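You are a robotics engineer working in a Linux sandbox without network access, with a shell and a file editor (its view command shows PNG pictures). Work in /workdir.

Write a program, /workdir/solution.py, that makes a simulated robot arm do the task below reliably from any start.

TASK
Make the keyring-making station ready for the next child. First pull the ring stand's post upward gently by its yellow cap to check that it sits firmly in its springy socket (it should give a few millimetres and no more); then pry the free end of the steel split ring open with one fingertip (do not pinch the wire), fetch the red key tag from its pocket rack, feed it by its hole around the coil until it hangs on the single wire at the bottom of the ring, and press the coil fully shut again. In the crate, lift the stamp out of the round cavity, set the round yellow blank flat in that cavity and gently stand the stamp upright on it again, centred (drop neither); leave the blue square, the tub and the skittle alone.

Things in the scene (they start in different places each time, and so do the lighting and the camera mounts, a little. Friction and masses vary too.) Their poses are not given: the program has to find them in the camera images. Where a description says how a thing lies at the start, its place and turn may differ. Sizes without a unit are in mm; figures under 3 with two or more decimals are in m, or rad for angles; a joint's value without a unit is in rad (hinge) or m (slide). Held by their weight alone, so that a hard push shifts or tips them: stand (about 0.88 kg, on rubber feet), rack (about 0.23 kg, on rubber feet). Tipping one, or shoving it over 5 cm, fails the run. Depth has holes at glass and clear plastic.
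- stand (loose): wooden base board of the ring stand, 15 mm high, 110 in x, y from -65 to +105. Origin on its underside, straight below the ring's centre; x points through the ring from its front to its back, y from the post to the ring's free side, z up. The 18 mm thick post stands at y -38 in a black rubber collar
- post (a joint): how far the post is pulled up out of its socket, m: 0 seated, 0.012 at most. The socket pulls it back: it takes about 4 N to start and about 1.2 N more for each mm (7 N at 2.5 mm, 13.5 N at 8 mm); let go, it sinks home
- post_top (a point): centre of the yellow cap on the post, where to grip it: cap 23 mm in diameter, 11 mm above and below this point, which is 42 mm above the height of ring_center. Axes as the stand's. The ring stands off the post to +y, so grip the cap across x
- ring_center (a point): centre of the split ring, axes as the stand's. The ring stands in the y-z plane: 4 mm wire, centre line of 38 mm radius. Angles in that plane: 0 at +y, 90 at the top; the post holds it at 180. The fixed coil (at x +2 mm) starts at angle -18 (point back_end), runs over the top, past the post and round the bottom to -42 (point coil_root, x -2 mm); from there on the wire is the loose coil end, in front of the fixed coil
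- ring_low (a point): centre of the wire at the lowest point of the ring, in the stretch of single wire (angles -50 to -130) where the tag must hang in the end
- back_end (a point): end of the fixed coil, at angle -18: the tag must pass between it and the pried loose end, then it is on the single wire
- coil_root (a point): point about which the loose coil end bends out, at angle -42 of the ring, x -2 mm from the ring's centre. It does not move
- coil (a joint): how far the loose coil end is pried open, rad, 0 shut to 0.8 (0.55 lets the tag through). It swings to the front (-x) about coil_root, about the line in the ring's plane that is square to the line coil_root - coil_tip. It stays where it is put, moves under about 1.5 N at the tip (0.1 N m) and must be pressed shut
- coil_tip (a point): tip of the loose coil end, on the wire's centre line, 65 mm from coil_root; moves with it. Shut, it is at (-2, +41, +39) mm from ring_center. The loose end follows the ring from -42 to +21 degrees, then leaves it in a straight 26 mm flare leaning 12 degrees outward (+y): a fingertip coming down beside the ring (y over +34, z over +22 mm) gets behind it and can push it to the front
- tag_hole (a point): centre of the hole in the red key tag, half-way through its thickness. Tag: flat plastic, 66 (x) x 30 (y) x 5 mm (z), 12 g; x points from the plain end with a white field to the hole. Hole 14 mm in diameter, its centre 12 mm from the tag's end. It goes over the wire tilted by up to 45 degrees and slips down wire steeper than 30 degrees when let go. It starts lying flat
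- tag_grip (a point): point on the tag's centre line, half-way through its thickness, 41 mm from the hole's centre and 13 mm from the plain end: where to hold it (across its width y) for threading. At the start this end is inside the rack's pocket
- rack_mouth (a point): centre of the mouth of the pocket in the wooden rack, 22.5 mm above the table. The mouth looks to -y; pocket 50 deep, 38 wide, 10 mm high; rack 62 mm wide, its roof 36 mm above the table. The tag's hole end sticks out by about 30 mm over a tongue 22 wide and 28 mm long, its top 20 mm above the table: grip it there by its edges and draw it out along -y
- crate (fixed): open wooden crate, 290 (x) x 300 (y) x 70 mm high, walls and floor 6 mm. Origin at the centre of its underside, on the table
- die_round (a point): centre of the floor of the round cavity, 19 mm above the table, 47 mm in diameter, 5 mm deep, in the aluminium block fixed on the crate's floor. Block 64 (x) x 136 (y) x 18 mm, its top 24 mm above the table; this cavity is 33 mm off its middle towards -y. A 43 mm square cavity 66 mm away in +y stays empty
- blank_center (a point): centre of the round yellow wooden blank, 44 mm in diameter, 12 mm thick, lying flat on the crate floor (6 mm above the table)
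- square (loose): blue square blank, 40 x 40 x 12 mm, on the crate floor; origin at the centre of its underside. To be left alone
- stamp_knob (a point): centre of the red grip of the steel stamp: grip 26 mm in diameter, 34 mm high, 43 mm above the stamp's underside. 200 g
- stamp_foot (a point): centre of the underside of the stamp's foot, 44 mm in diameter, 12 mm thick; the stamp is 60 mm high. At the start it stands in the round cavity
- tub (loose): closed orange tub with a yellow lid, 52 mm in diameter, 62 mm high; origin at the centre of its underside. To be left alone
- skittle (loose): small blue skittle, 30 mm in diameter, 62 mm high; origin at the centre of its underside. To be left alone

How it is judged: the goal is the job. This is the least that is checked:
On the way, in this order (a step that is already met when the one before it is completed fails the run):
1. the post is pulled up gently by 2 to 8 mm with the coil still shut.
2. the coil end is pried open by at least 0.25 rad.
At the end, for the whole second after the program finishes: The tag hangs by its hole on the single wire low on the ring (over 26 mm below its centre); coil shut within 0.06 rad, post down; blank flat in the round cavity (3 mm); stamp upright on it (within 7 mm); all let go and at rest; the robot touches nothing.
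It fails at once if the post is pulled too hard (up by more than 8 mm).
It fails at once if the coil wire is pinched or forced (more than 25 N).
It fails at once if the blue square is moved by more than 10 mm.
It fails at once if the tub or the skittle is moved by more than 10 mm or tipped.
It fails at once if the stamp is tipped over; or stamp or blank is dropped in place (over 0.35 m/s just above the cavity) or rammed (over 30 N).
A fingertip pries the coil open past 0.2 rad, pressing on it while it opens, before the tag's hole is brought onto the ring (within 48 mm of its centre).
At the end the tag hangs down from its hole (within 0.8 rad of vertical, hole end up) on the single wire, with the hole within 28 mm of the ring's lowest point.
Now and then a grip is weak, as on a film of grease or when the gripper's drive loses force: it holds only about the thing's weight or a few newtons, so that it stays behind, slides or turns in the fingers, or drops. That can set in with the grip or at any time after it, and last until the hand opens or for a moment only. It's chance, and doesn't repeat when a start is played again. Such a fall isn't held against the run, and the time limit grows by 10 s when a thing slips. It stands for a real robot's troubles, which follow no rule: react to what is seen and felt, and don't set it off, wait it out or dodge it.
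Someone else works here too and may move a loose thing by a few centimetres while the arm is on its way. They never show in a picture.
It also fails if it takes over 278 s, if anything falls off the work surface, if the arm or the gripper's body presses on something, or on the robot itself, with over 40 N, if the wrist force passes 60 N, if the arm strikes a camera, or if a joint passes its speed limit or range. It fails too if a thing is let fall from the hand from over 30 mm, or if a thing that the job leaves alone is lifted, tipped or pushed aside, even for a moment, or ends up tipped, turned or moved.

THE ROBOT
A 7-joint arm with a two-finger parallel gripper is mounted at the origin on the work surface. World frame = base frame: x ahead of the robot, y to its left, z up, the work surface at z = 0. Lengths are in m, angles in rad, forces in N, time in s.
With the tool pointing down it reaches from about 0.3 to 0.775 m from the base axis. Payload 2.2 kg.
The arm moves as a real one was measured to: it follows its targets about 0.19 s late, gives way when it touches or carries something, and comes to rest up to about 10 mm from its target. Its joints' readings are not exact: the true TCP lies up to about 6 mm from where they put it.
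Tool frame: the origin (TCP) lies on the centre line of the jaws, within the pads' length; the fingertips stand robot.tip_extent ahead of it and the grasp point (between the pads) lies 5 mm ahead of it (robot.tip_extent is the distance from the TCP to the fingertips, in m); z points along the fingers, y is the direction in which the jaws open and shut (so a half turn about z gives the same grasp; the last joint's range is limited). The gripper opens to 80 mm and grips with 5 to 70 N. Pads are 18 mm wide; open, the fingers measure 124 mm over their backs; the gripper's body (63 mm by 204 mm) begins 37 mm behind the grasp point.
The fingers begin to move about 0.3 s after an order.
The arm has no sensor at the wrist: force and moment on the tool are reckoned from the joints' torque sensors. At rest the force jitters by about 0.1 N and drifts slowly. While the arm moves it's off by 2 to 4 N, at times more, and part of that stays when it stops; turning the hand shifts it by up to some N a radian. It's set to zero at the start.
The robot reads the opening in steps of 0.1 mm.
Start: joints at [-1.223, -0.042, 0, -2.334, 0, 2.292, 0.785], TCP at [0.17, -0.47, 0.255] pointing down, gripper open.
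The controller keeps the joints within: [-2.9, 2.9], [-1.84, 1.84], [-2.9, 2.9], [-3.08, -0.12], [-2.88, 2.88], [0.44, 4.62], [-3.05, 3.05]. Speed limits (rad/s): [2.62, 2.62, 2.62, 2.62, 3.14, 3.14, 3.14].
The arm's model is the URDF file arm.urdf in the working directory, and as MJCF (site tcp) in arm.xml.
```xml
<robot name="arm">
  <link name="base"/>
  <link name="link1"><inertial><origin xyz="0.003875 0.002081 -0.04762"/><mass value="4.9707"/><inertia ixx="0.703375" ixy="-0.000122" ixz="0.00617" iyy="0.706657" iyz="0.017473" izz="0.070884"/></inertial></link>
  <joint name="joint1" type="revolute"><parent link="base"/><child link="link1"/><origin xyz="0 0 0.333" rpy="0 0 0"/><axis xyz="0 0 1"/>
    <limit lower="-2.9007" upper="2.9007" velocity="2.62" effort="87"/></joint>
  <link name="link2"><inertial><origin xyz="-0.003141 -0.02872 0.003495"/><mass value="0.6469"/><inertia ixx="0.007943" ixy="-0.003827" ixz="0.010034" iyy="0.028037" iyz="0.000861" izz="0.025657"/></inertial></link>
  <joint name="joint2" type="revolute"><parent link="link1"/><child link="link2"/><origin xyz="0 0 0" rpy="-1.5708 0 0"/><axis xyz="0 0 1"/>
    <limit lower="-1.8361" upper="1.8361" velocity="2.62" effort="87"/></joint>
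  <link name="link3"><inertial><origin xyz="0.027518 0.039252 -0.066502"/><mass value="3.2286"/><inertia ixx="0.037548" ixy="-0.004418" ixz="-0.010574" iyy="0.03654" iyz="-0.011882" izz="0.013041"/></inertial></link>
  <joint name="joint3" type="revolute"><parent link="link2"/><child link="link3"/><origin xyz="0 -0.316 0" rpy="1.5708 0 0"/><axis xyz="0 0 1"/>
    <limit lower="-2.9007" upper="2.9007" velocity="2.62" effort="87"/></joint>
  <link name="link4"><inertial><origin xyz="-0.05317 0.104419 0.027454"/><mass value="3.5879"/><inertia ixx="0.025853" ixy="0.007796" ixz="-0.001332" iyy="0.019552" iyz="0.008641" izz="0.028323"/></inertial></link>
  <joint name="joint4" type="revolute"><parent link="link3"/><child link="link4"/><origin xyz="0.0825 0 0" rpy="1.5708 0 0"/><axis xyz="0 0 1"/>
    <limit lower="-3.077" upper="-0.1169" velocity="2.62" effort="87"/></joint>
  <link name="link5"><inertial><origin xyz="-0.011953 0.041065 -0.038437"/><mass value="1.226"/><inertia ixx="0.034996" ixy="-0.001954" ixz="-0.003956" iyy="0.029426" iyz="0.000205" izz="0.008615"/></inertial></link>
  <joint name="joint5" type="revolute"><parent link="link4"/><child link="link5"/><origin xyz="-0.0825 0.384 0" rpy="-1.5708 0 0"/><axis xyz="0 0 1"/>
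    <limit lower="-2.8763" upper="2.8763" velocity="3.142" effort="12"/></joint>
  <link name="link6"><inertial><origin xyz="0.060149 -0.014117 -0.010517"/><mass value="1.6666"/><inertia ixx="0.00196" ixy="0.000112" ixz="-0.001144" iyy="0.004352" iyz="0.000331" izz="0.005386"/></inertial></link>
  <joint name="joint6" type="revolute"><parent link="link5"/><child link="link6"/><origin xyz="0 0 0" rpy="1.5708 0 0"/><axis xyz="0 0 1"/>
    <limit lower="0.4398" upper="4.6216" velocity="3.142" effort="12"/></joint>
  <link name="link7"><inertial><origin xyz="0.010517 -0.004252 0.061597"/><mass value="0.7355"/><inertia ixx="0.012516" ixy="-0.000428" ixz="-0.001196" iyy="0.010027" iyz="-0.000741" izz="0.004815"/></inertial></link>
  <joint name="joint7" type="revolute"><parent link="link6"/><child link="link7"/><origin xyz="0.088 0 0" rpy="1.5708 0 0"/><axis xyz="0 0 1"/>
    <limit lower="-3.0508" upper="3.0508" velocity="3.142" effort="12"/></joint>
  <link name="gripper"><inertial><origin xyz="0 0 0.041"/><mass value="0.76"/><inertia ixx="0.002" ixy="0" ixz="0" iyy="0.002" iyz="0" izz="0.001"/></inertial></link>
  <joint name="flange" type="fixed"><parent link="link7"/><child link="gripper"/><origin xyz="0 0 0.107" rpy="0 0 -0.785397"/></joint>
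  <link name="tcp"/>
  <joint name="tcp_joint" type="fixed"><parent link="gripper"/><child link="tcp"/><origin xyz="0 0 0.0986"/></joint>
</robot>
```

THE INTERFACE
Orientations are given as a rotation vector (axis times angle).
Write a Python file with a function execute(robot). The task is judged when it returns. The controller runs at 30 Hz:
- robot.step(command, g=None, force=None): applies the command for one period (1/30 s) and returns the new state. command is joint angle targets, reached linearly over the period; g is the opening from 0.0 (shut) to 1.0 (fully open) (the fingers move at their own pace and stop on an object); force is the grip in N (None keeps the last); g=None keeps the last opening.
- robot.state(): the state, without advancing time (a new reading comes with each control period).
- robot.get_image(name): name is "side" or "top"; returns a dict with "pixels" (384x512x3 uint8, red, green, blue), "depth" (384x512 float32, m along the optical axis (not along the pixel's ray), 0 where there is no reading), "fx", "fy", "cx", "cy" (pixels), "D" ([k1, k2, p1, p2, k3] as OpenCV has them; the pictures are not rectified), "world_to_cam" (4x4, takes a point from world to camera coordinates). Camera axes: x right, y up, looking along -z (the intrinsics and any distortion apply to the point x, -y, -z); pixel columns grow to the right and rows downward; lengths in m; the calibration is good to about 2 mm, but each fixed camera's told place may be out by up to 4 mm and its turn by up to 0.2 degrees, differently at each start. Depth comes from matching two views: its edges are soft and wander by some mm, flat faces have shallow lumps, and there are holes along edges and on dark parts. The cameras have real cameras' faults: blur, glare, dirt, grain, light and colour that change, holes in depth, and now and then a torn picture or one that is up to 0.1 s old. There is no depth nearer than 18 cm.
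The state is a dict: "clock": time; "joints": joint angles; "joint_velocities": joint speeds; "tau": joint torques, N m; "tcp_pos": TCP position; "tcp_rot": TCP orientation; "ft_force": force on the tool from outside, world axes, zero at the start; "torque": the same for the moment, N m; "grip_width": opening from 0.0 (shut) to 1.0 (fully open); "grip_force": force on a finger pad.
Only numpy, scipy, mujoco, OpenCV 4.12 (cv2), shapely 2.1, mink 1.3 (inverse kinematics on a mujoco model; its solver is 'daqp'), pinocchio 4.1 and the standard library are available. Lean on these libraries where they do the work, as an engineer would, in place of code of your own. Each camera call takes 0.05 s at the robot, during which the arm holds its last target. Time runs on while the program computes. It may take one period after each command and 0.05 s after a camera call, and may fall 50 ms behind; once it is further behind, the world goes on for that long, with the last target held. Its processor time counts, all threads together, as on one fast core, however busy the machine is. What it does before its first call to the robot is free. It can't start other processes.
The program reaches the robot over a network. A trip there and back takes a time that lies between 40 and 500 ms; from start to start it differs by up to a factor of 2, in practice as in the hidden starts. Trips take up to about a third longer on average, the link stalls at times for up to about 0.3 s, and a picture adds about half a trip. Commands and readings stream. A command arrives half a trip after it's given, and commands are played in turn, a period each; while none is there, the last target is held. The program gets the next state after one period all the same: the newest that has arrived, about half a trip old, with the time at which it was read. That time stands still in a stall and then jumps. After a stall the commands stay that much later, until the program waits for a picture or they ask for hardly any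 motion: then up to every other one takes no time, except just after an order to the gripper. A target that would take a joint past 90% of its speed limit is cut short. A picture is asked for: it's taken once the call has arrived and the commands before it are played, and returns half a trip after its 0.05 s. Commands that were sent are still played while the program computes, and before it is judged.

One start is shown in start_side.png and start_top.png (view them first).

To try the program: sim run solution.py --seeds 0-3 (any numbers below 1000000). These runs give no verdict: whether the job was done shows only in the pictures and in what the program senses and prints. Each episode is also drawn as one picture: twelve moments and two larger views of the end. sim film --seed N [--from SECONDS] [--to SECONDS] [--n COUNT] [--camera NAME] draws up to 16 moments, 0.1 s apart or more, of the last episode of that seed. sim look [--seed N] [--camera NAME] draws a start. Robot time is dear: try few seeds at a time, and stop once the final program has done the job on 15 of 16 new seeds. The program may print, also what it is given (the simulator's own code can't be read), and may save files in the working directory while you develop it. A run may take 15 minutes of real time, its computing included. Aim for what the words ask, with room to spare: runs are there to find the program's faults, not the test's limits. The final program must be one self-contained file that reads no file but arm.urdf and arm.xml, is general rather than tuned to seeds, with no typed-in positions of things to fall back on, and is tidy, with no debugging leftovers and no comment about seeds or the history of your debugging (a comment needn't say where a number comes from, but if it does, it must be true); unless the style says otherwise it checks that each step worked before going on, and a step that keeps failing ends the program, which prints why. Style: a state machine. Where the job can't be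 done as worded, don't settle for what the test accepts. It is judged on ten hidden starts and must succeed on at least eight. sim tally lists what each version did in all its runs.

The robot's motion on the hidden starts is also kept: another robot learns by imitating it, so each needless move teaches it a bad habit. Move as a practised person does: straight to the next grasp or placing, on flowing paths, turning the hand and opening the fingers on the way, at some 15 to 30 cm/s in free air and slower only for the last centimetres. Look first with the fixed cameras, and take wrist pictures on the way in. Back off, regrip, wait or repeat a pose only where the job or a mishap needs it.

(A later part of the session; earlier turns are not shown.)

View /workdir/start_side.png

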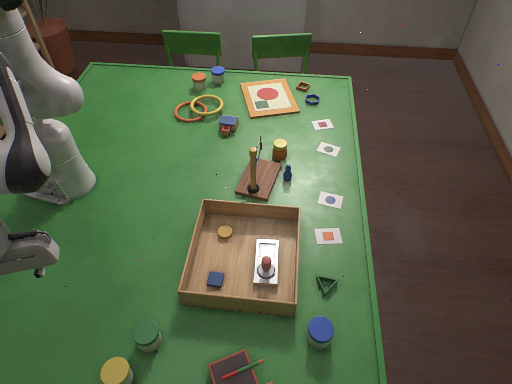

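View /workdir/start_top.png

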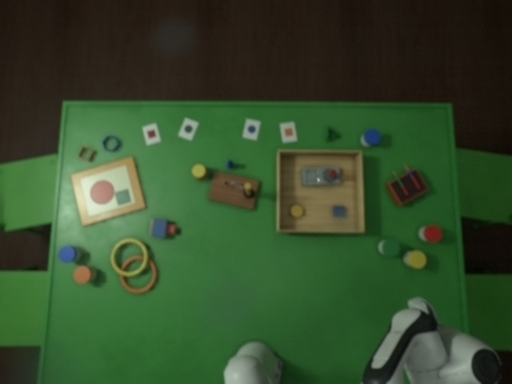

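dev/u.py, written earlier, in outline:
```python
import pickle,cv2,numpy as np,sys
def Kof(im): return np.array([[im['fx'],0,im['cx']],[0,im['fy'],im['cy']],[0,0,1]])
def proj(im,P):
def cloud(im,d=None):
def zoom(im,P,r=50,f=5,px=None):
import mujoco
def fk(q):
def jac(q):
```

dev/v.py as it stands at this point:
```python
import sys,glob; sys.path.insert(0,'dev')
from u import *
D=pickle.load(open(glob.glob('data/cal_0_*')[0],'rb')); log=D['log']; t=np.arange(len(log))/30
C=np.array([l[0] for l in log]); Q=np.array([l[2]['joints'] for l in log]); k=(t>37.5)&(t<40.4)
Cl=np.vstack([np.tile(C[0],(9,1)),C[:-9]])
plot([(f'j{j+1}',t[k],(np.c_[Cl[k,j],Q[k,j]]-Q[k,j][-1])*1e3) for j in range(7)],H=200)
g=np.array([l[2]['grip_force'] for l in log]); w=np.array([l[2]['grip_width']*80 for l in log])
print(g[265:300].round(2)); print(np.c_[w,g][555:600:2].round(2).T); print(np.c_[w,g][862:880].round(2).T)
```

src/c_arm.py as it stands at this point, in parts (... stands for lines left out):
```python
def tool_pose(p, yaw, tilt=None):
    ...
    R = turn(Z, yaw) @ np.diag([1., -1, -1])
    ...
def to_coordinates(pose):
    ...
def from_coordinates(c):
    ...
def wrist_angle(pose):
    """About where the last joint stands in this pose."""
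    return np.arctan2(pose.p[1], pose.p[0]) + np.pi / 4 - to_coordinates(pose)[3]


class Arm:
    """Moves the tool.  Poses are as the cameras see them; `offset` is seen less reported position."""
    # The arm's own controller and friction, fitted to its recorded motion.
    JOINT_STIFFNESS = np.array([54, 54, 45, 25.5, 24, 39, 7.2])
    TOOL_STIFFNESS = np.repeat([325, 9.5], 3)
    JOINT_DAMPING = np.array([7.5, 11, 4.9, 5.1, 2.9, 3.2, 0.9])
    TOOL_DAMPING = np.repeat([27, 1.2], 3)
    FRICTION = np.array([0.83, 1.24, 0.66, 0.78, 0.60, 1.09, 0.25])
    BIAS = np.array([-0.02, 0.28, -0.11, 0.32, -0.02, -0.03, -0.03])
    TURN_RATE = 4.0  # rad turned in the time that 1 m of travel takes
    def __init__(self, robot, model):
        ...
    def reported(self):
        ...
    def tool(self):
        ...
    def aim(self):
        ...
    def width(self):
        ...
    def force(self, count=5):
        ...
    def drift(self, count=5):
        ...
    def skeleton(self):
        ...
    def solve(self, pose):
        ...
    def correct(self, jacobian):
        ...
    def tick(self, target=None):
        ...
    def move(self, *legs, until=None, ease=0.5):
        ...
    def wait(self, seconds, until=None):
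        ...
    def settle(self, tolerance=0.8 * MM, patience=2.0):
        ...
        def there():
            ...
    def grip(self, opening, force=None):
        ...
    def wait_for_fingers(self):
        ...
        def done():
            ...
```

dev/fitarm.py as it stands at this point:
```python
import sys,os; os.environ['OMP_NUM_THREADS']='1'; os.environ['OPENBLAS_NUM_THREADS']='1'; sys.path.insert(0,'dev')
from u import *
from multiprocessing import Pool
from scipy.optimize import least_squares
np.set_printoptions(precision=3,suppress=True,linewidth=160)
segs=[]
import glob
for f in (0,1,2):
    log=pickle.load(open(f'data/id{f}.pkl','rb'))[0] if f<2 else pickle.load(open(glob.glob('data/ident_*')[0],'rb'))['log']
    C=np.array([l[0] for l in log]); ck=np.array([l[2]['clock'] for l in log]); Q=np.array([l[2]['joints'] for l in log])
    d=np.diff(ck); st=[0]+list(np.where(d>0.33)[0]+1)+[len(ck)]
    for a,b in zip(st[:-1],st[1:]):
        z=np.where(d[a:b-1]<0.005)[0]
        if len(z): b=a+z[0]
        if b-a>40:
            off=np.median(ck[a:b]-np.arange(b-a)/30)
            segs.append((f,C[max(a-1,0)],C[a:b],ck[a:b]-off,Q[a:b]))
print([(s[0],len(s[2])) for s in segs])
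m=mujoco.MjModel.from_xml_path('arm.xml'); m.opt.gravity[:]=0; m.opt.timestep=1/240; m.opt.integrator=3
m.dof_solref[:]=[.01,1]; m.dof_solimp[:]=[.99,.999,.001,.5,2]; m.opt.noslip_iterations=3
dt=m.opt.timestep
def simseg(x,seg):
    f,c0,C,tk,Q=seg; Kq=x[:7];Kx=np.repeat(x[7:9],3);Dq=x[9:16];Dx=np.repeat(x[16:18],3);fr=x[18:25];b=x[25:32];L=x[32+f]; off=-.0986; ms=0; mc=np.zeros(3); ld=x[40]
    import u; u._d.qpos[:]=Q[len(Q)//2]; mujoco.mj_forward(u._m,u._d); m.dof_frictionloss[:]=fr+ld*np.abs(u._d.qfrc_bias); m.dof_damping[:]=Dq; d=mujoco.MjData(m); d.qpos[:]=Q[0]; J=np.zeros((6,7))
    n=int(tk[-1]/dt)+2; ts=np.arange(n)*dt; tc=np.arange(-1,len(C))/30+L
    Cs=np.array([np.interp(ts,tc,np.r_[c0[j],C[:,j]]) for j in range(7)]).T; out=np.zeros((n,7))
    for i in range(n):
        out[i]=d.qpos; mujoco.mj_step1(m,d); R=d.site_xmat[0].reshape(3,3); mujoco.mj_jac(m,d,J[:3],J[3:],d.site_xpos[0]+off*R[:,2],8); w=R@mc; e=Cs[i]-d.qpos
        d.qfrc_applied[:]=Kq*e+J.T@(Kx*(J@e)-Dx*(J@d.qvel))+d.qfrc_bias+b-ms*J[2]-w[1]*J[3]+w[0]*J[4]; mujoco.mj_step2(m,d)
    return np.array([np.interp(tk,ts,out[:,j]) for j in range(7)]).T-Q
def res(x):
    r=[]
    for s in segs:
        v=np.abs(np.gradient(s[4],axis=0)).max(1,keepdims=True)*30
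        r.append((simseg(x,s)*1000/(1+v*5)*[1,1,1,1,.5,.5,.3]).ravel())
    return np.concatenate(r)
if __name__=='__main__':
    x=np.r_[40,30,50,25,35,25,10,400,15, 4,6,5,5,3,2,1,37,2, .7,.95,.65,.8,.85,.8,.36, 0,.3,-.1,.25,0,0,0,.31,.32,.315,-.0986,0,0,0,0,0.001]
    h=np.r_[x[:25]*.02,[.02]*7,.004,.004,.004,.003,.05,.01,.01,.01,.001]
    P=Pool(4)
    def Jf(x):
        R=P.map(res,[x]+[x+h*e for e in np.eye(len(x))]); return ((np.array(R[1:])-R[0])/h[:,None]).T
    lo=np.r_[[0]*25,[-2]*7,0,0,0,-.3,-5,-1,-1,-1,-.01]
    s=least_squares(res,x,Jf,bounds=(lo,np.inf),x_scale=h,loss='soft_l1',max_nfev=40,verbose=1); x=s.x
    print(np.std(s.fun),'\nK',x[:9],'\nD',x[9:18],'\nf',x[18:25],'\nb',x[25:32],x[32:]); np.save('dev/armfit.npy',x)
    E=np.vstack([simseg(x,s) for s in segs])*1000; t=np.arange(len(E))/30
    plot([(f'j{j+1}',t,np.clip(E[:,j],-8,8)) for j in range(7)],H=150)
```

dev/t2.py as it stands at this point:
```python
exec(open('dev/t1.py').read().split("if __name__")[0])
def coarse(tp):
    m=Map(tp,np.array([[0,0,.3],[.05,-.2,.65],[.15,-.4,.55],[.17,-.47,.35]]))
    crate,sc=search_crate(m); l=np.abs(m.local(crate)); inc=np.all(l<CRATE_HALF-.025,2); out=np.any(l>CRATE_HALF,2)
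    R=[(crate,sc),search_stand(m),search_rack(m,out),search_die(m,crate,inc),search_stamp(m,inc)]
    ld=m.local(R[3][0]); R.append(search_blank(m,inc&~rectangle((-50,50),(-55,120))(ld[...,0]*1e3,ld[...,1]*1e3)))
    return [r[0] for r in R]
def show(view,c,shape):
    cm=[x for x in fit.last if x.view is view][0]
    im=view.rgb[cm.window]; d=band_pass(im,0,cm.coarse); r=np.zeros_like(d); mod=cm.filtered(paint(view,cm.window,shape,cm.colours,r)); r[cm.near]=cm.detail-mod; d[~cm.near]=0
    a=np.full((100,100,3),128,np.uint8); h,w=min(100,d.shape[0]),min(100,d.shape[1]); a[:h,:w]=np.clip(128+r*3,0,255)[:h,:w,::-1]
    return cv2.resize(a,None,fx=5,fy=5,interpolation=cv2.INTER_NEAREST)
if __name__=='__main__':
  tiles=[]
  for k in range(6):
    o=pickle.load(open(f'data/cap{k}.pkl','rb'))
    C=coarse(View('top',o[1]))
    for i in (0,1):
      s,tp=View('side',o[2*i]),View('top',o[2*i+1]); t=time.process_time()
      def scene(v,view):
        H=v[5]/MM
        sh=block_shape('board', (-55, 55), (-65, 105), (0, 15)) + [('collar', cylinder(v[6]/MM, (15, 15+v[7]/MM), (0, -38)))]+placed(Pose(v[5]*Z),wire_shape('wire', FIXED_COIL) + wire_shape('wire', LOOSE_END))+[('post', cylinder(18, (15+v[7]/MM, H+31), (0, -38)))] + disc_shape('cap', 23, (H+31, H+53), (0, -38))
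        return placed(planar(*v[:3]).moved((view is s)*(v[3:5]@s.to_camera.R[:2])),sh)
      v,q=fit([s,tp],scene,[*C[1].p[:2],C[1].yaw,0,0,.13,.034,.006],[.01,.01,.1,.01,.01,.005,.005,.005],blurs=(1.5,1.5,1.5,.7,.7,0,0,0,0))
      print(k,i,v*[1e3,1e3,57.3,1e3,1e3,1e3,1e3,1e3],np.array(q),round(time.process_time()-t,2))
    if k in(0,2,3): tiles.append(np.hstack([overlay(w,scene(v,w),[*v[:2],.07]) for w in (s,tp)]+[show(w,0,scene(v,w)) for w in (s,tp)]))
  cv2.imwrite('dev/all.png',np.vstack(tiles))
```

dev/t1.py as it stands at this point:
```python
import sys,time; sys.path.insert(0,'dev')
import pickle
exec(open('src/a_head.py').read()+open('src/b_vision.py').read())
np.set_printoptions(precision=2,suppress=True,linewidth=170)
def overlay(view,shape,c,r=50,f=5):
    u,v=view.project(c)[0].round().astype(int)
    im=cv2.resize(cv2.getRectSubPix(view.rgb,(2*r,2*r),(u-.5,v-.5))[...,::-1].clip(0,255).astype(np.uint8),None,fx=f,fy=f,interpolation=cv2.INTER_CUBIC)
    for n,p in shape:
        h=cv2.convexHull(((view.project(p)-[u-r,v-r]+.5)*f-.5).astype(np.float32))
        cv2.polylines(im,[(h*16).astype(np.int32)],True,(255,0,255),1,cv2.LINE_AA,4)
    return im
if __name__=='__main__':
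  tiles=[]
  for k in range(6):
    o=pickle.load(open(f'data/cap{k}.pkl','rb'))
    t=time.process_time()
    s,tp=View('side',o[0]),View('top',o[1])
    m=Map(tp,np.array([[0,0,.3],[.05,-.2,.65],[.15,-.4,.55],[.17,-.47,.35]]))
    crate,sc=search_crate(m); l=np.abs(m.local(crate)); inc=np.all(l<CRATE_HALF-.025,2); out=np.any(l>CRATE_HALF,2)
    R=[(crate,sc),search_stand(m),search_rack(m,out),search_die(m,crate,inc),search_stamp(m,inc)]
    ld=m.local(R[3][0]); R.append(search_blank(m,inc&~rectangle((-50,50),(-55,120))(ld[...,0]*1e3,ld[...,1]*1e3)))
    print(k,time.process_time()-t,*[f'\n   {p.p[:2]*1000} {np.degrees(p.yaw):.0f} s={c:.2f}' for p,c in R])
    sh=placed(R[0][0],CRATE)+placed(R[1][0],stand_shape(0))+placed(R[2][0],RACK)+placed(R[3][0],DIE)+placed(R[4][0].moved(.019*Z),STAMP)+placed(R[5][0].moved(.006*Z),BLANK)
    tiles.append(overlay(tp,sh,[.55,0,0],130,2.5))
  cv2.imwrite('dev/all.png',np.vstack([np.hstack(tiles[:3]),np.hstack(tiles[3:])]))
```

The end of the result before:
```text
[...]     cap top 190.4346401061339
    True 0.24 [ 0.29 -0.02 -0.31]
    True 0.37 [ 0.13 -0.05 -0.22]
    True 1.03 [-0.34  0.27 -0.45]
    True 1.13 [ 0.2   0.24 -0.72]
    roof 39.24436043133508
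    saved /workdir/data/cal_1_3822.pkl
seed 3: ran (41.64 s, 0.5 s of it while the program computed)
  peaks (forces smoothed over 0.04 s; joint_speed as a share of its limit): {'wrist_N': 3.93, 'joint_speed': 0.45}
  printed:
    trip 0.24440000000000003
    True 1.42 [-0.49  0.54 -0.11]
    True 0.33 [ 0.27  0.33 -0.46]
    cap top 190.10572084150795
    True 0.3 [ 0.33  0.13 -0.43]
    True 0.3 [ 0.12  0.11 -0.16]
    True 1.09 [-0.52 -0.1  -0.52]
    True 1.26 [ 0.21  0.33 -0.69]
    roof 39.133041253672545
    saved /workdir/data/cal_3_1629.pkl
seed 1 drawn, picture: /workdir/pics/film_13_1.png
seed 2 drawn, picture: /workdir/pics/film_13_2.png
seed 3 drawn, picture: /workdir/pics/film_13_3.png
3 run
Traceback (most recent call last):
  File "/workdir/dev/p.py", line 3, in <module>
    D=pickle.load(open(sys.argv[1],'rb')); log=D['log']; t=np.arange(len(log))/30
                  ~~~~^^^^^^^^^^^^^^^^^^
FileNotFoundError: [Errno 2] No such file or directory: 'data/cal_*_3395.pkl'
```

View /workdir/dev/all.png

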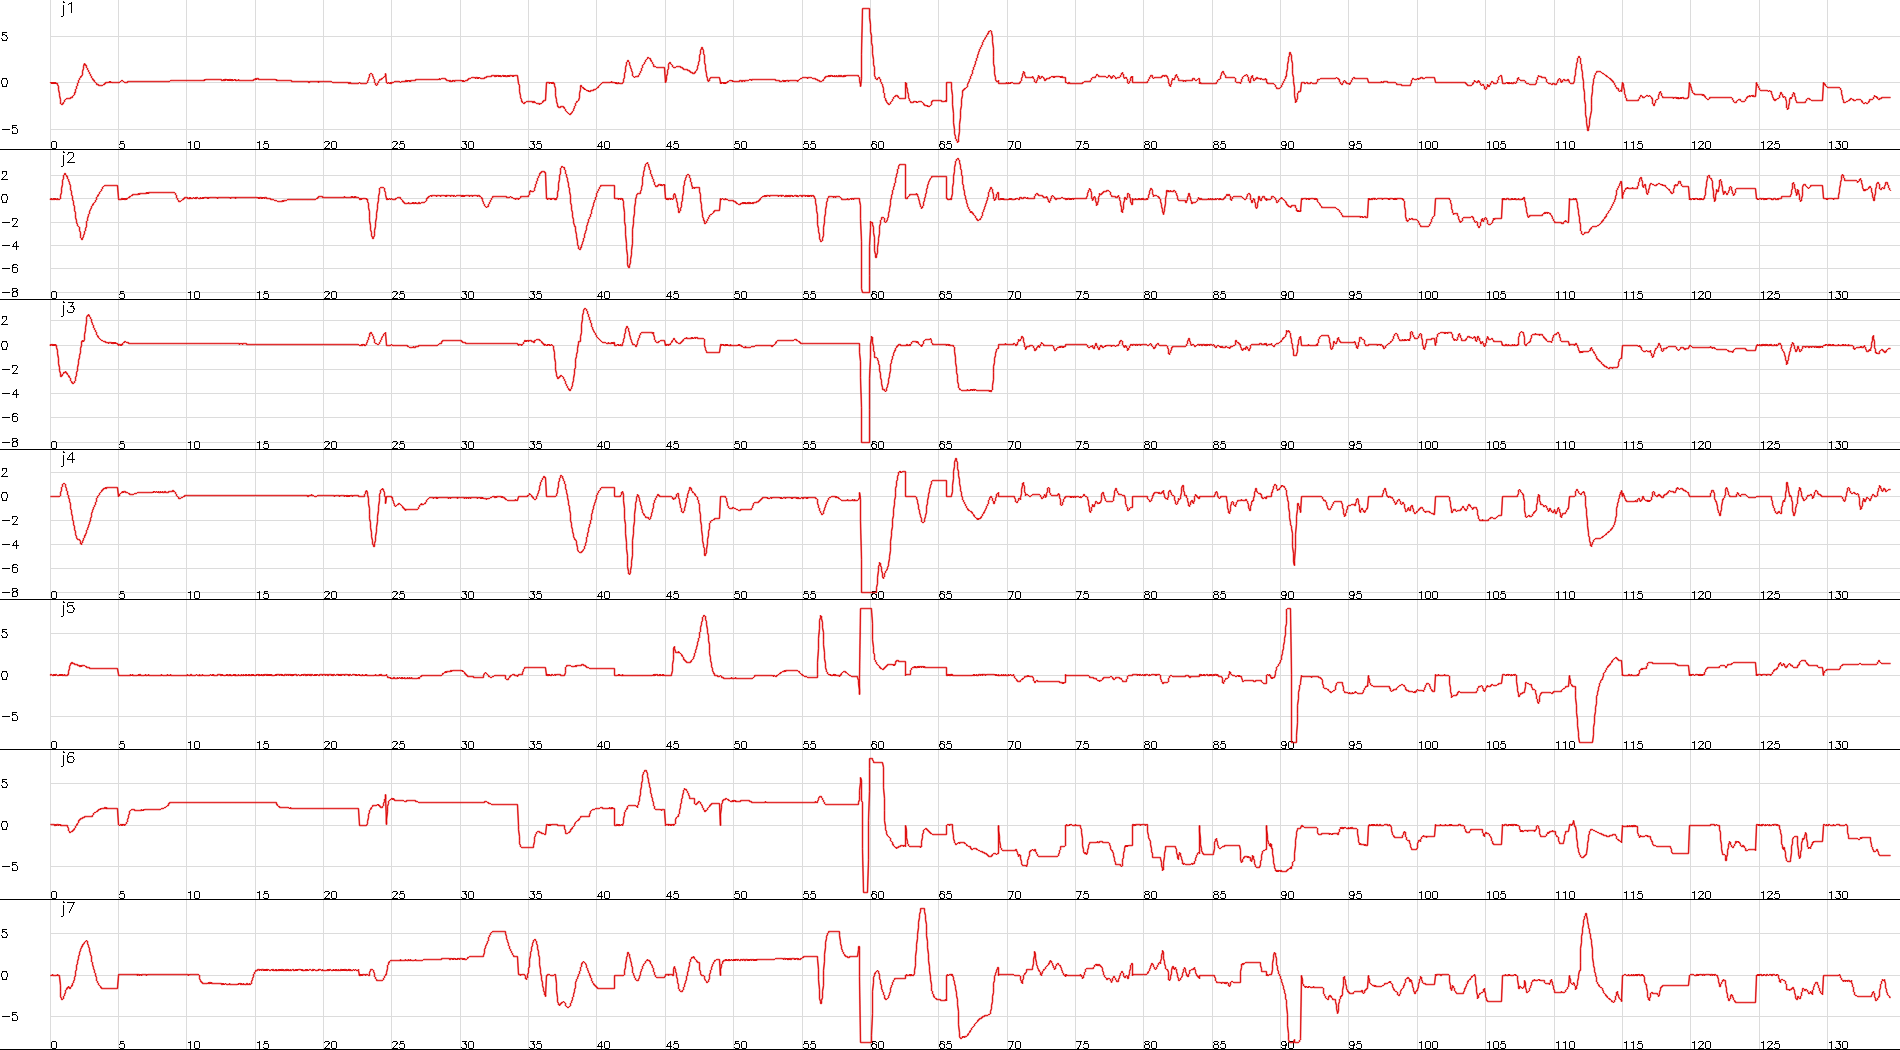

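```bash
cd /workdir; python - <<'E'
import re
s=open('src/c_arm.py').read()
a=s.index("    JOINT_STIFFNESS ="); b=s.index("    TURN_RATE")
s=s[:a]+"""    JOINT_STIFFNESS = np.array([42, 33.6, 53, 26, 37, 28.4, 9.9])
    FLANGE_STIFFNESS = np.repeat([415, 15.3], 3)
    JOINT_DAMPING = np.array([6.2, 8.3, 6.6, 5.8, 4.2, 2.1, 1.3])
    FLANGE_DAMPING = np.repeat([37, 2.0], 3)
    FRICTION = np.array([0.76, 0.75, 0.64, 0.60, 0.90, 0.85, 0.35])
    FRICTION_PER_LOAD = 0.011
    BIAS = np.array([-0.02, 0.27, -0.11, 0.29, 0, 0.03, -0.01])
"""+s[b:]
open('src/c_arm.py','w').write(s)
import numpy as np
x=np.load('dev/armfit.npy'); x[:32]=np.r_[41.9,33.6,53.1,25.9,36.9,28.4,9.9,415,15.3,6.2,8.3,6.6,5.8,4.2,2.1,1.3,37,2,.76,.75,.64,.6,.9,.85,.35,-.02,.27,-.11,.29,0,.03,-.01]; x[40]=.011; np.save('dev/armfit.npy',x)
E
cat > dev/t6.py <<'E'
exec(open('dev/t2.py').read().split("if __name__=='__main__':\n  tiles")[0])
from u import fk
import glob
def hand_offset(s,P,w,h=19.5e-3):
    v,q=fit([s],lambda v,view: placed(P.moved(v@s.to_camera.R[:2]),hand_shape(w)),[0,0],[.01,.01],focus=('body','pad','finger'),backdrop=True)
    o=v@s.to_camera.R[:2]; ray=P.p-s.eye; ray/=norm(ray); n=P.R[:,0]*-np.sign(P.R[:,0]@ray)
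    g=np.array([(0,y,z) for y in range(-84,85,3) for z in range(-76,-47,3)])*MM
    uv=np.round(s.project(P.moved(o+h*n)(g))).astype(int); pts=s.cloud()[uv[:,1],uv[:,0]]
    d=np.nanmedian((pts-P.p-o)@n)-h
    return o+ray*d/(ray@n),q,o
tiles=[]
for fn in sorted(glob.glob('data/cal_*')):
    D=pickle.load(open(fn,'rb')); log=D['log']; ims=D['ims']; v=D['notes']['stand']; S=planar(*v[:3],RING_HEIGHT); cap=S(CAP)
    mk={n:i for i,n in D['marks']}; tr=np.zeros(3)
    for n,ax in(('x',0),('y',1)):
        k=next(i for i in range(mk['close'+n],mk['closed'+n]) if log[i][2]['grip_force']>.05); st=log[k][2]; e=log[k+1][2]
        w=(st['grip_width']+log[k-1][2]['grip_width'])/2*.08; df=(np.mean([l[2]['ft_force'] for l in log[k+1:k+3]],0)-log[k-2][2]['ft_force'])@S.R[:,ax]
        tr[ax]=(cap-st['tcp_pos'])@S.R[:,ax]-np.sign(df)*(w-.023)/2
    tr=S.R@tr; tr[2]=.188-D['notes']['z']
    s0=View('side',ims[1]); print(fn,'touch',tr*1e3,'roof z',(.036-D['notes']['roof'])*1e3)
    for im in ims[2:]:
        if im['name']!='side': continue
        s=View('side',im,s0); s.shift=D['notes']['shift']; P=Pose(*fk(im['state']['joints'])); o,q,o2=hand_offset(s,P,im['state']['grip_width']*.08)
        print('   ',P.p,'vision',o*1e3,'diff',(o-tr)*1e3,'img diff',s.to_camera.R@(o-tr)*1e3,np.array(q))
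        if im is ims[2]: tiles.append(np.hstack([overlay(s,sc,P(mm(0,0,-30)),40,12)[240:720] for sc in (placed(P.moved(o),hand_shape(im['state']['grip_width']*.08)),[])]))
cv2.imwrite('dev/all.png',np.vstack(tiles))
E
export OMP_NUM_THREADS=1 OPENBLAS_NUM_THREADS=1;  python dev/t6.py
```

View /workdir/dev/all.png

```text
data/cal_0_9817.pkl touch [-0.3   5.07 -1.87] roof z -2.998824051874932
    [0.57 0.11 0.23] vision [ 1.51  7.93 -1.8 ] diff [1.82 2.86 0.06] img diff [ 2.12 -1.89  1.86] [0.62]
    [0.57 0.11 0.19] vision [ 0.55  8.45 -2.39] diff [ 0.86  3.38 -0.53] img diff [ 1.22 -1.91  2.7 ] [0.57]
    [0.57 0.1  0.23] vision [ 1.8   8.58 -1.12] diff [2.11 3.51 0.75] img diff [ 2.48 -2.8   1.81] [0.63]
    [0.5  0.34 0.11] vision [-0.27  7.89 -1.64] diff [0.04 2.82 0.22] img diff [ 0.35 -2.12  1.84] [0.49]
data/cal_1_3822.pkl touch [ 1.57  5.04 -2.43] roof z -3.2443604313350876
    [0.62 0.05 0.23] vision [ 1.9   6.98 -0.44] diff [0.33 1.94 2.  ] img diff [ 0.54 -2.75 -0.15] [0.6]
    [0.52 0.33 0.11] vision [ 0.8   4.84 -0.39] diff [-0.77 -0.19  2.04] img diff [-0.77 -1.32 -1.58] [0.62]
data/cal_2_1020.pkl touch [-6.75  8.4  -2.38] roof z -2.9700631592096407
    [0.6  0.1  0.23] vision [-6.58 11.68 -2.13] diff [0.17 3.29 0.26] img diff [ 0.44 -2.5   2.11] [0.75]
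    [0.48 0.31 0.11] vision [-7.87 10.61 -2.79] diff [-1.12  2.21 -0.41] img diff [-0.92 -1.33  1.93] [0.73]
data/cal_3_1629.pkl touch [-3.2   0.39 -2.11] roof z -3.1330412536725443
    [0.53 0.08 0.23] vision [-2.78  4.13 -2.93] diff [ 0.42  3.74 -0.83] img diff [ 0.8  -2.02  3.18] [0.69]
    [0.5  0.32 0.11] vision [-3.22  4.05 -4.59] diff [-0.02  3.66 -2.49] img diff [ 0.35 -0.82  4.34] [0.66]
```

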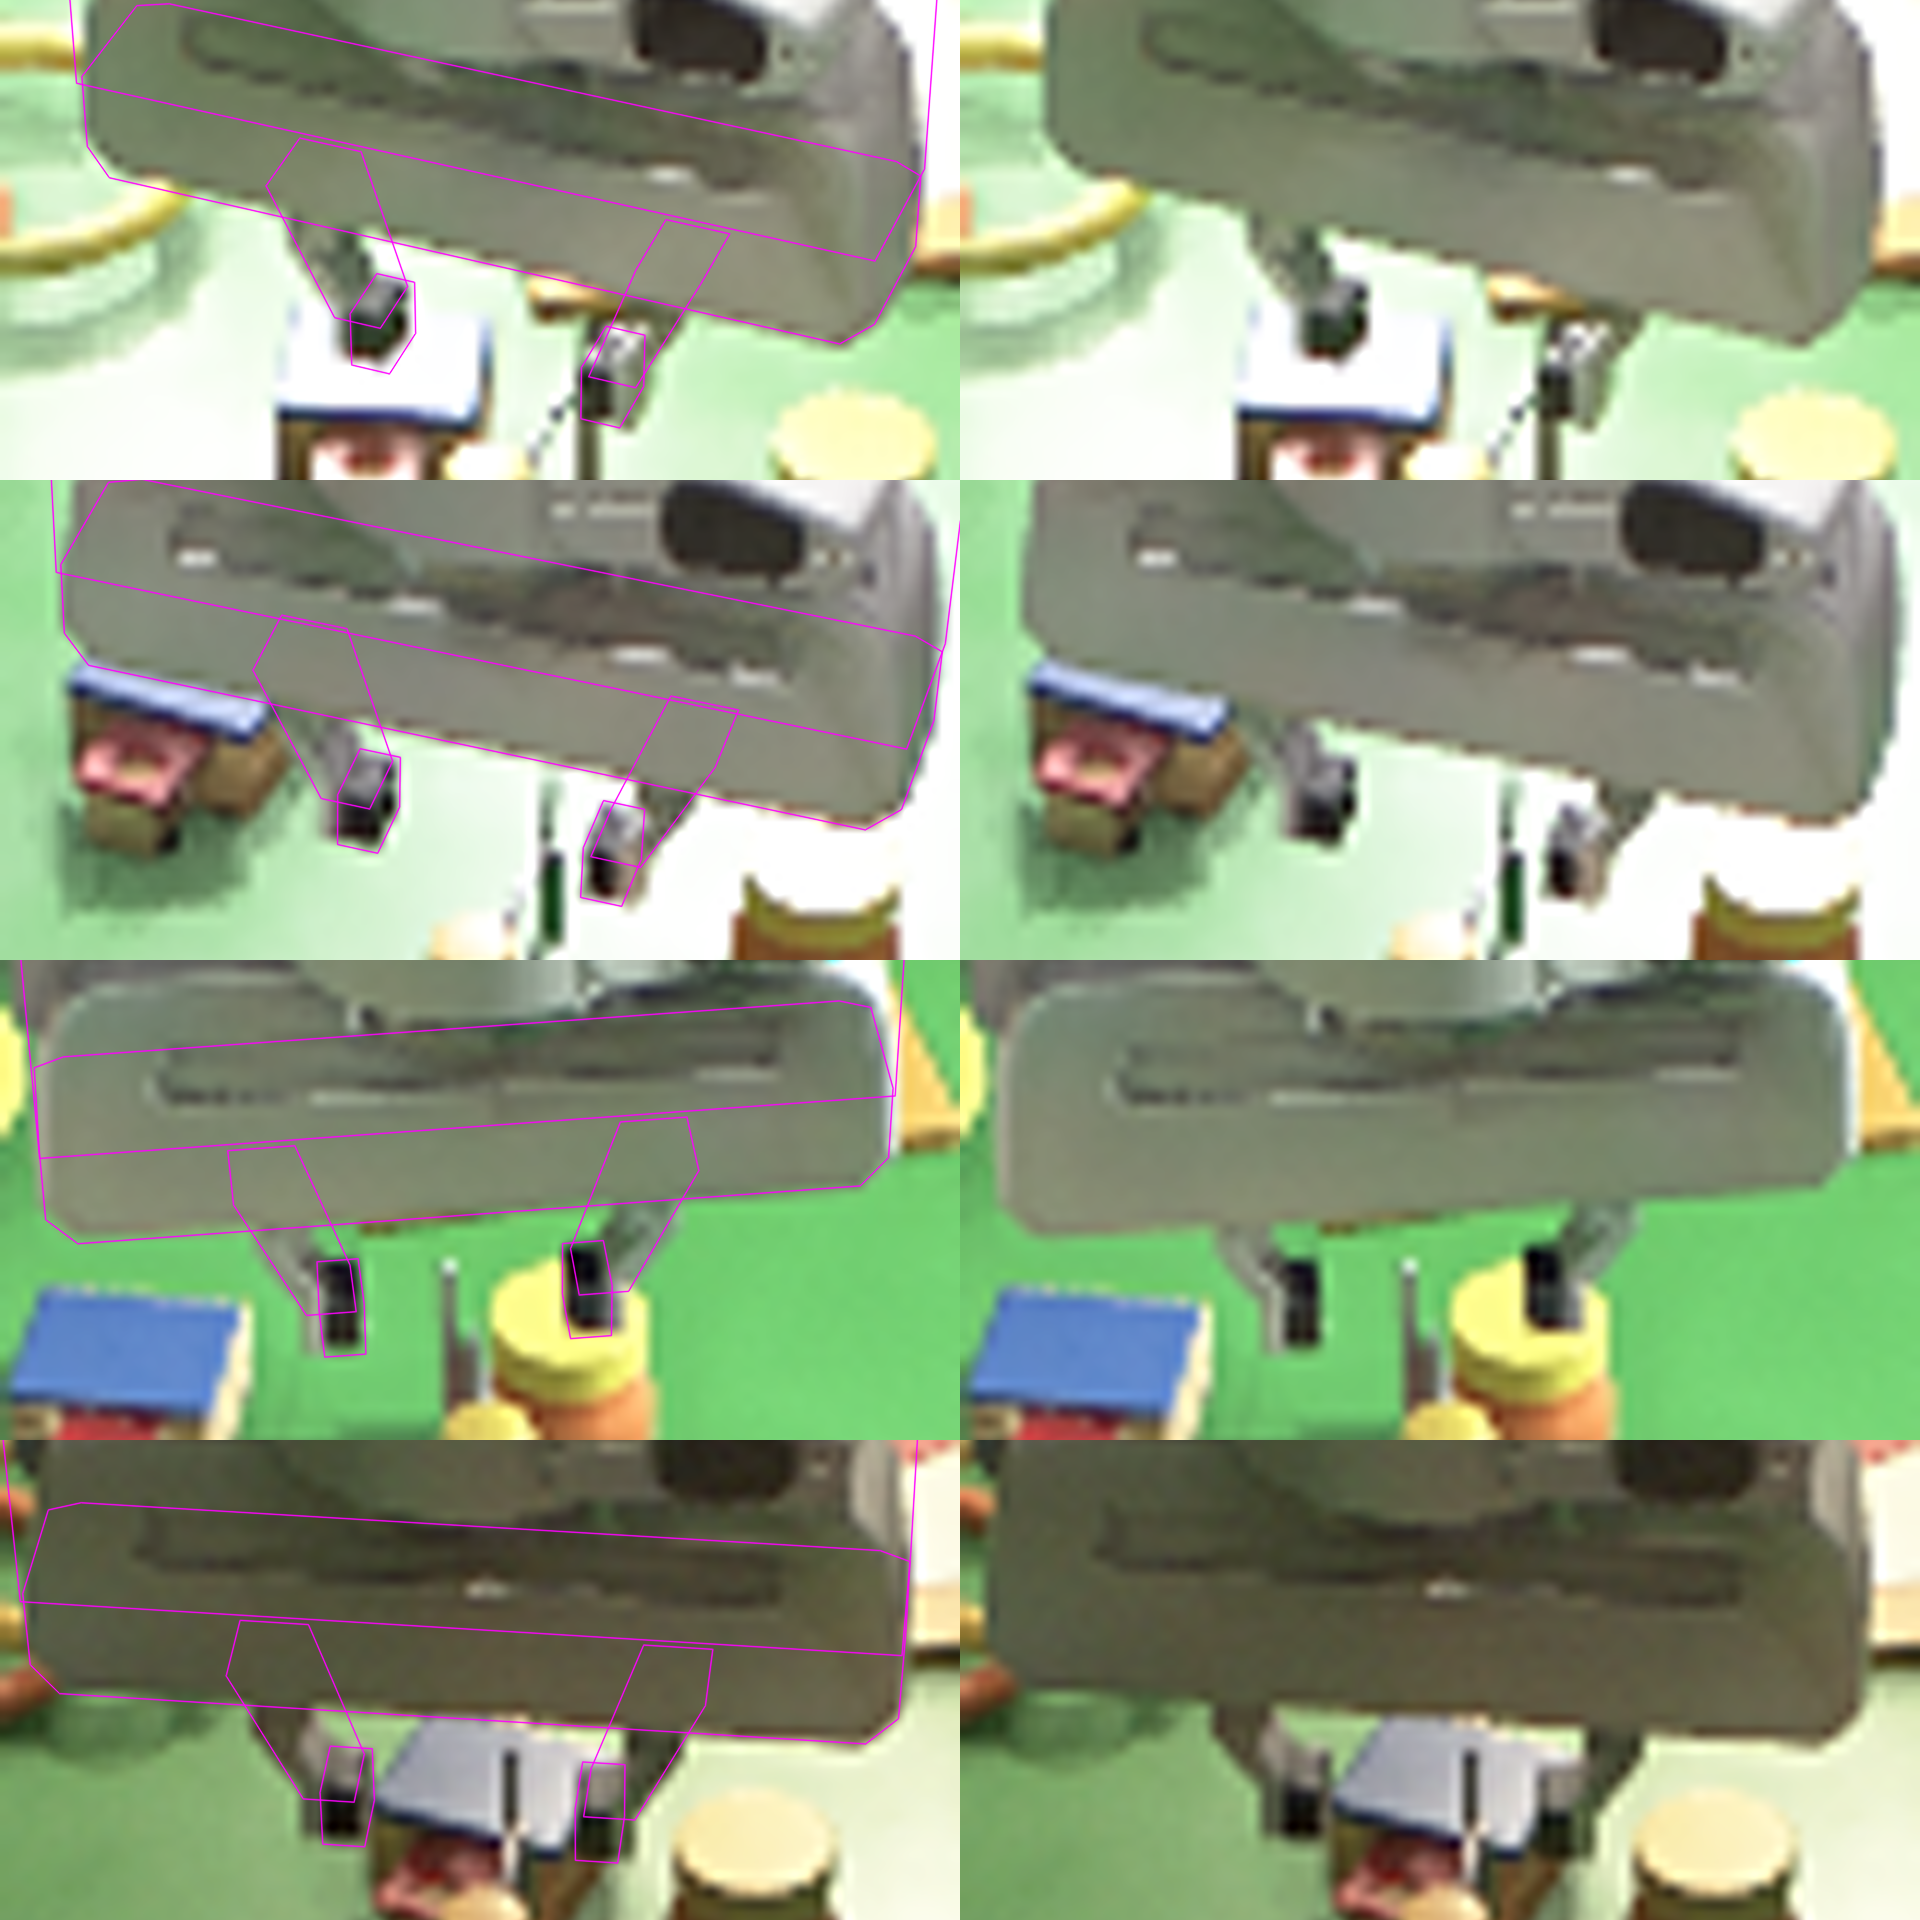

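```bash
cd /workdir; cat > dev/t7.py <<'E'
exec(open('dev/t6.py').read().split("tiles=[]\nfor fn")[0])
data=[]
for fn in sorted(glob.glob('data/cal_*')):
    D=pickle.load(open(fn,'rb')); log=D['log']; ims=D['ims']; v=D['notes']['stand']; S=planar(*v[:3],RING_HEIGHT); cap=S(CAP)
    mk={n:i for i,n in D['marks']}; tr=np.zeros(3)
    for n,ax in(('x',0),('y',1)):
        k=next(i for i in range(mk['close'+n],mk['closed'+n]) if log[i][2]['grip_force']>.05); st=log[k][2]
        w=(st['grip_width']+log[k-1][2]['grip_width'])/2*.08; df=(np.mean([l[2]['ft_force'] for l in log[k+1:k+3]],0)-log[k-2][2]['ft_force'])@S.R[:,ax]
        tr[ax]=(cap-st['tcp_pos'])@S.R[:,ax]-np.sign(df)*(w-.023)/2
    tr=S.R@tr; tr[2]=.188-D['notes']['z']; s0=View('side',ims[1])
    for im in (ims[2],ims[-2]):
        s=View('side',im,s0); s.shift=D['notes']['shift']; s.P=Pose(*fk(im['state']['joints'])); s.w=im['state']['grip_width']*.08; s.tr=tr.copy(); s.hover=im is ims[2]
        if not s.hover: s.tr[2]=-.0031
        data.append(s)
def hs(opening,p):
    h,zb,yb,ye,ze,h2,pt,pz,pw,ft=p; shape=[]
    for side in (-1, 1):
        out=lambda *ys:[side * (opening / MM / 2 + y) for y in ys]
        shape += [('finger', np.vstack([box((-pw,pw), out(3, ft), (0,pz)), box((-10.5, 10.5), out(14, 28), (-36,))])),('pad', box((-pw,pw), out(0, pt), (-3, pz)))]
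    body = np.vstack([box((-h,h), (-yb,yb), (-60, zb)), box((-h2,h2), (-ye,ye), (-60, ze))])
    return shape + [('wrist', box((-h,h), (-ye,ye), (-130, -60))), ('body', body)]
p,q=fit([s for s in data if s.hover],lambda p,s:placed(s.P.moved(s.tr),hs(s.w,p)),[19,-35,92,99,-42,17,8,12,8.5,13],[1,3,3,3,3,2,2,2,.5,2],focus=('body','pad','finger'),backdrop=True,blurs=[1,1,.5,0,0,0,0,0,0,0]); print(p,np.array(q))
for s in data:
    v,q=fit([s],lambda v,view: placed(s.P.moved(np.r_[v,s.tr[2]]),hs(s.w,p)),[0,0],[.01,.01],focus=('body','pad','finger'),backdrop=True)
    o=np.r_[v,s.tr[2]]; P=s.P; ray=P.p-s.eye; ray/=norm(ray); n=P.R[:,0]*-np.sign(P.R[:,0]@ray)
    g=np.array([(0,y,z) for y in range(-84,85,3) for z in range(-76,-47,3)])*MM
    uv=np.round(s.project(P.moved(o+.018*n)(g))).astype(int); C=s.cloud(); pts=C[uv[:,1],uv[:,0]]
    t=(abs(C[...,2])<.012)&(s.rgb[...,1]>s.rgb[...,0]+5)&(np.linalg.norm(C[...,:2]-P.p[:2],axis=2)<.25); z=np.median(C[t,2]); eye=s.eye-s.shift
    print(s.hover,(o-s.tr)*1e3,np.array(q),'face',np.nanmedian((pts-P.p-o)@n)*1e3,np.nanmedian((eye+(pts-eye)*eye[2]/(eye[2]-z)-P.p-o)@n)*1e3)
E
export OMP_NUM_THREADS=1 OPENBLAS_NUM_THREADS=1;  python dev/t7.py
```

```text
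[ 13.68 -33.18  90.13  99.42 -39.58  13.37   8.46   9.51   7.08  12.2 ] [0.62 0.61 0.77 0.68]
True [ 1.82 -0.3   0.  ] [0.64] face 16.48100516260177 16.729443502572604
False [0.39 0.76 0.  ] [0.51] face 17.48540185923362 16.692901660430202
True [0.05 0.47 0.  ] [0.61] face 17.95574093024914 17.49107483264122
False [-0.83 -0.58  0.  ] [0.64] face 19.14321373696165 18.98553323558328
True [0.62 0.19 0.  ] [0.77] face 16.44081470858458 16.479747508483086
False [-0.57 -0.96  0.  ] [0.75] face 16.199972666030646 15.98474799286171
True [ 0.92 -0.98  0.  ] [0.7] face 14.792912823144514 15.407823531432635
False [ 0.45 -2.34  0.  ] [0.67] face 13.530027714446806 14.288950329027763
```

```bash
cd /workdir; cat > dev/thr.py <<'E'
exec(open('src/a_head.py').read())
from scipy.optimize import minimize
np.set_printoptions(precision=1,suppress=True,linewidth=170)
PHI=.78
def dense(L,n): 
    s=np.r_[0,np.cumsum(np.linalg.norm(np.diff(L,axis=0),axis=1))]; t=np.arange(0,s[-1],n); return np.array([np.interp(t,s,c) for c in L.T]).T
loose=coil_swing(PHI)(np.vstack([COIL_TIP, ring_points(np.linspace(21,-42,10),-2*MM)]))
line=dense(np.vstack([loose,ring_points(np.linspace(-46,-120,12),-1.8*MM)]),.0005)*1e3
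fixed=dense(ring_points(np.linspace(-18,120,30),np.linspace(2,.4,30)*MM),.0007)*1e3
def sbox(P,lo,hi):
    d=np.maximum(np.array(lo)-P,P-np.array(hi)); return np.linalg.norm(np.maximum(d,0),axis=-1)+np.minimum(d.max(-1),0)
def stag(P):
    a=sbox(P[:,:2],(-54,-15),(12,15)); a=np.maximum(a,7-np.hypot(P[:,0],P[:,1])); b=np.abs(P[:,2])-2.5
    return np.hypot(np.maximum(a,0),np.maximum(b,0))+np.minimum(np.maximum(a,b),0)
def shand(P,g=-35):
    P=P-[g,0,0]; A=np.c_[P[:,0],np.abs(P[:,1]),P[:,2]]
    return np.min([sbox(A,(-10.5,15,-4),(10.5,38,45)),sbox(A,(-20,-1,42),(20,103,115)),sbox(A,(-31.5,-1,75),(31.5,60,115))],0)
def R(p,ps,r): return turn(Z,np.radians(ps))@turn(Y,-np.radians(p))@turn(X,-np.radians(r))
def ev(K,n=5):
    out=[]
    for a,b in zip(K[:-1],K[1:]):
        for t in np.arange(n)/n+1/n:
            k=a+(b-a)*t; Rm=R(*k[3:]); L=(line-k[:3])@Rm; F=(fixed-k[:3])@Rm
            out.append((stag(L).min()-2,stag(F).min()-2,min(shand(L).min(),shand(F).min())-2))
    return np.array(out)
if __name__=='__main__':
  S=[0,14,26,38,50,58,66,72,80]; print(len(line)/2,dense(loose,.0005).shape[0]/2)
  K0=np.array([np.r_[line[int(2*s)],44,ps,0] for s,ps in zip(S,[0,0,0,0,0,-10,-30,-45,-55])])
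  def cost(x):
    K=x.reshape(-1,6); e=ev(K,4); along=np.array([(k[:3]-k0[:3])@(line[int(2*s)+3]-line[int(2*s)])/1.5 for k,k0,s in zip(K,K0,S)])
    return np.exp(-e[:,:2]/1.2).sum()+np.exp(-(e[:,2]-8)/2).sum()+.05*(along**2).sum()+2e-4*(np.diff(K[:,3:],axis=0)**2).sum()+2e-4*(K[:,5]**2).sum()+2e-3*((K[:,3]-43)**2).sum()+.002*(K[-1,4]+50)**2+.002*K[0,4]**2
  x=minimize(cost,K0.ravel(),method='L-BFGS-B',options=dict(maxiter=80,eps=.05)).x; K=x.reshape(-1,6)
  for k,k0 in zip(K,K0): print(k,'wire',k0[:3],'wire in tag',(k0[:3]-k[:3])@R(*k[3:]))
  print(ev(K,3).T)
E
export OMP_NUM_THREADS=1 OPENBLAS_NUM_THREADS=1; time python dev/thr.py
```

```text
119.5 68.0
[-48.3  37.2  20.2  42.9  -0.4   1.2] wire [-48.2  37.3  20.4] wire in tag [0.2 0.1 0. ]
[-38.4  35.1  10.6  43.2  -1.7   2.3] wire [-38.3  35.1  10.7] wire in tag [0.  0.1 0. ]
[-30.3  33.5   2.5  44.1   1.4  -1.7] wire [-29.9  33.3   2.3] wire in tag [ 0.2 -0.2 -0.3]
[-22.3  36.4  -6.3  47.1   1.9  -1.9] wire [-22.2  36.3  -6.2] wire in tag [ 0.1 -0.1 -0.1]
[-14.7  36.1 -14.7  48.2   0.6   1.8] wire [-13.8  35.7 -14.7] wire in tag [ 0.6 -0.4 -0.7]
[-10.7  33.  -22.5  47.2   0.6  12.9] wire [ -8.3  33.2 -20. ] wire in tag [ 3.5  0.2 -0. ]
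[ -2.8  28.8 -25.8  45.4 -38.9  20. ] wire [ -3.1  29.2 -24.5] wire in tag [ 0.6 -0.3  1.2]
[ -1.7  25.2 -28.3  44.1 -56.4  14. ] wire [ -1.8  25.2 -28.4] wire in tag [-0.  -0.1 -0. ]
[ -2.2  18.9 -33.   45.7 -51.9  11.3] wire [ -1.8  18.7 -33. ] wire in tag [ 0.3  0.2 -0.3]
[[ 4.6  4.6  4.7  4.6  4.4  4.2  4.1  4.4  4.5  4.5  4.4  3.9  3.3  2.4  1.5  2.2  2.7  4.   4.2  4.3  4.3  4.1  3.8  3.4]
 [34.1 30.8 27.4 24.8 22.2 19.7 17.2 14.7 12.2  9.7  7.2  4.8  3.3  2.   2.5  0.8  3.8  8.3 10.3 12.2 14.  16.3 18.4 20.5]
 [26.4 25.9 25.6 25.1 23.2 20.4 18.  16.4 15.7 15.6 16.1 16.5 17.2 17.8 18.5 17.  16.4 16.9 17.7 18.7 19.6 17.7 16.3 15.2]]

real	0m35.898s
user	0m35.710s
sys	0m0.072s
```

```bash
cd /workdir; cat > dev/v.py <<'E'
import sys,glob; sys.path.insert(0,'dev')
from u import *
np.set_printoptions(precision=2,suppress=True,linewidth=170)
D=pickle.load(open(glob.glob('data/cal_0_*')[0],'rb')); log=D['log']
k0=dict((n,i) for i,n in D['marks'])['closedx']; p0=log[k0][2]['tcp_pos']; f0=log[k0-60][2]['ft_force']
for k in range(k0,k0+230,6): print(log[k-9][3][14].round(1),(log[k][2]['tcp_pos']-p0)*1e3,log[k][2]['ft_force']-f0,log[k][2]['torque']-log[k0-60][2]['torque'])
E
python dev/v.py
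```

```text
0.0 [0. 0. 0.] [ 1.92 -0.31 -0.66] [-0.08 -0.41  0.01]
0.0 [0.03 0.02 0.01] [ 1.59 -0.42 -0.38] [-0.1  -0.31 -0.  ]
0.3 [0.04 0.   0.01] [ 1.42 -0.47 -0.33] [-0.07 -0.28 -0.  ]
0.9 [0.06 0.   0.03] [ 1.21 -0.55 -0.92] [-0.09 -0.22 -0.  ]
1.5 [0.09 0.01 0.06] [ 0.81 -0.69 -1.2 ] [-0.11 -0.16 -0.02]
2.1 [0.12 0.03 0.08] [ 0.48 -0.78 -1.49] [-0.11 -0.08  0.02]
2.7 [0.16 0.04 0.13] [ 0.42 -0.59 -2.32] [-0.11 -0.06  0.  ]
3.3 [0.16 0.03 0.16] [ 0.61 -0.57 -3.22] [-0.09 -0.12  0.03]
3.9 [0.16 0.04 0.18] [ 0.61 -0.51 -3.86] [-0.07 -0.13 -0.01]
4.5 [0.19 0.02 0.41] [ 0.22 -0.33 -4.28] [-0.09 -0.05  0.  ]
5.1 [0.21 0.03 0.87] [-0.03 -0.89 -4.52] [-0.13  0.01  0.02]
5.7 [0.22 0.04 1.23] [ 0.   -0.98 -5.07] [-0.14  0.01  0.03]
6.3 [0.27 0.05 1.65] [ 0.21 -0.72 -5.76] [-0.11 -0.01  0.03]
6.9 [0.38 0.27 2.15] [ 0.07 -1.02 -5.59] [-0.11  0.02  0.04]
7.5 [0.59 0.59 2.77] [ 0.21 -0.48 -5.44] [-0.05  0.04  0.04]
8.1 [0.82 0.93 3.42] [ 0.63 -0.66 -6.61] [-0.14 -0.05  0.05]
8.7 [1.06 1.21 4.02] [ 0.72 -0.16 -7.58] [-0.07 -0.08  0.05]
9.3 [1.38 1.46 4.58] [-0.16 -0.53 -7.59] [-0.13  0.04  0.1 ]
9.9 [1.79 1.56 5.21] [-0.22 -1.45 -7.89] [-0.3   0.08  0.14]
10.5 [2.23 1.63 5.86] [-0.45 -1.16 -7.71] [-0.3   0.13  0.15]
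11.1 [2.65 1.72 6.52] [-1.3  -1.63 -7.76] [-0.43  0.25  0.16]
11.7 [3.08 1.79 7.18] [-0.66 -1.43 -7.07] [-0.37  0.2   0.13]
12.3 [3.52 1.88 7.86] [-0.43 -1.08 -7.93] [-0.4   0.14  0.1 ]
12.9 [3.97 1.89 8.51] [-0.48 -0.88 -8.1 ] [-0.37  0.17  0.08]
12.9 [4.44 1.76 9.13] [-1.26 -0.57 -8.53] [-0.37  0.27  0.07]
12.9 [4.58 1.66 9.4 ] [-0.63 -0.45 -8.34] [-0.35  0.14  0.06]
12.9 [4.56 1.57 9.52] [-0.51 -0.87 -7.91] [-0.38  0.09  0.07]
12.9 [4.61 1.51 9.76] [-0.31 -1.59 -7.85] [-0.48  0.06  0.1 ]
12.9 [4.6  1.5  9.75] [-0.22 -1.55 -7.85] [-0.5   0.05  0.08]
11.5 [4.61 1.51 9.74] [-0.2  -1.5  -7.82] [-0.49  0.05  0.1 ]
9.7 [4.38 1.17 8.57] [ 0.54 -1.53 -6.95] [-0.52 -0.13  0.03]
7.9 [4.11 0.03 6.64] [ 0.73 -0.93 -5.47] [-0.35 -0.19 -0.03]
6.1 [ 3.77 -0.74  4.97] [-0.15  0.01 -3.84] [-0.2  -0.13 -0.08]
4.3 [ 2.86 -1.79  3.08] [-0.21 -0.92 -3.32] [-0.32 -0.25 -0.12]
2.5 [ 1.77 -3.33  1.26] [-0.48 -2.59 -0.03] [-0.6  -0.23 -0.15]
0.7 [ 1.11 -4.4   0.1 ] [-1.65 -2.11  4.43] [-0.45  0.09 -0.15]
0.0 [ 1.08 -4.43  0.08] [-1.56 -1.49  4.62] [-0.32  0.1  -0.18]
0.0 [ 0.46 -4.26  0.01] [-0.38 -1.82  1.43] [-0.43 -0.26 -0.19]
0.0 [ 0.35 -4.26  0.01] [ 0.53 -1.85  1.22] [-0.37 -0.26 -0.23]
```

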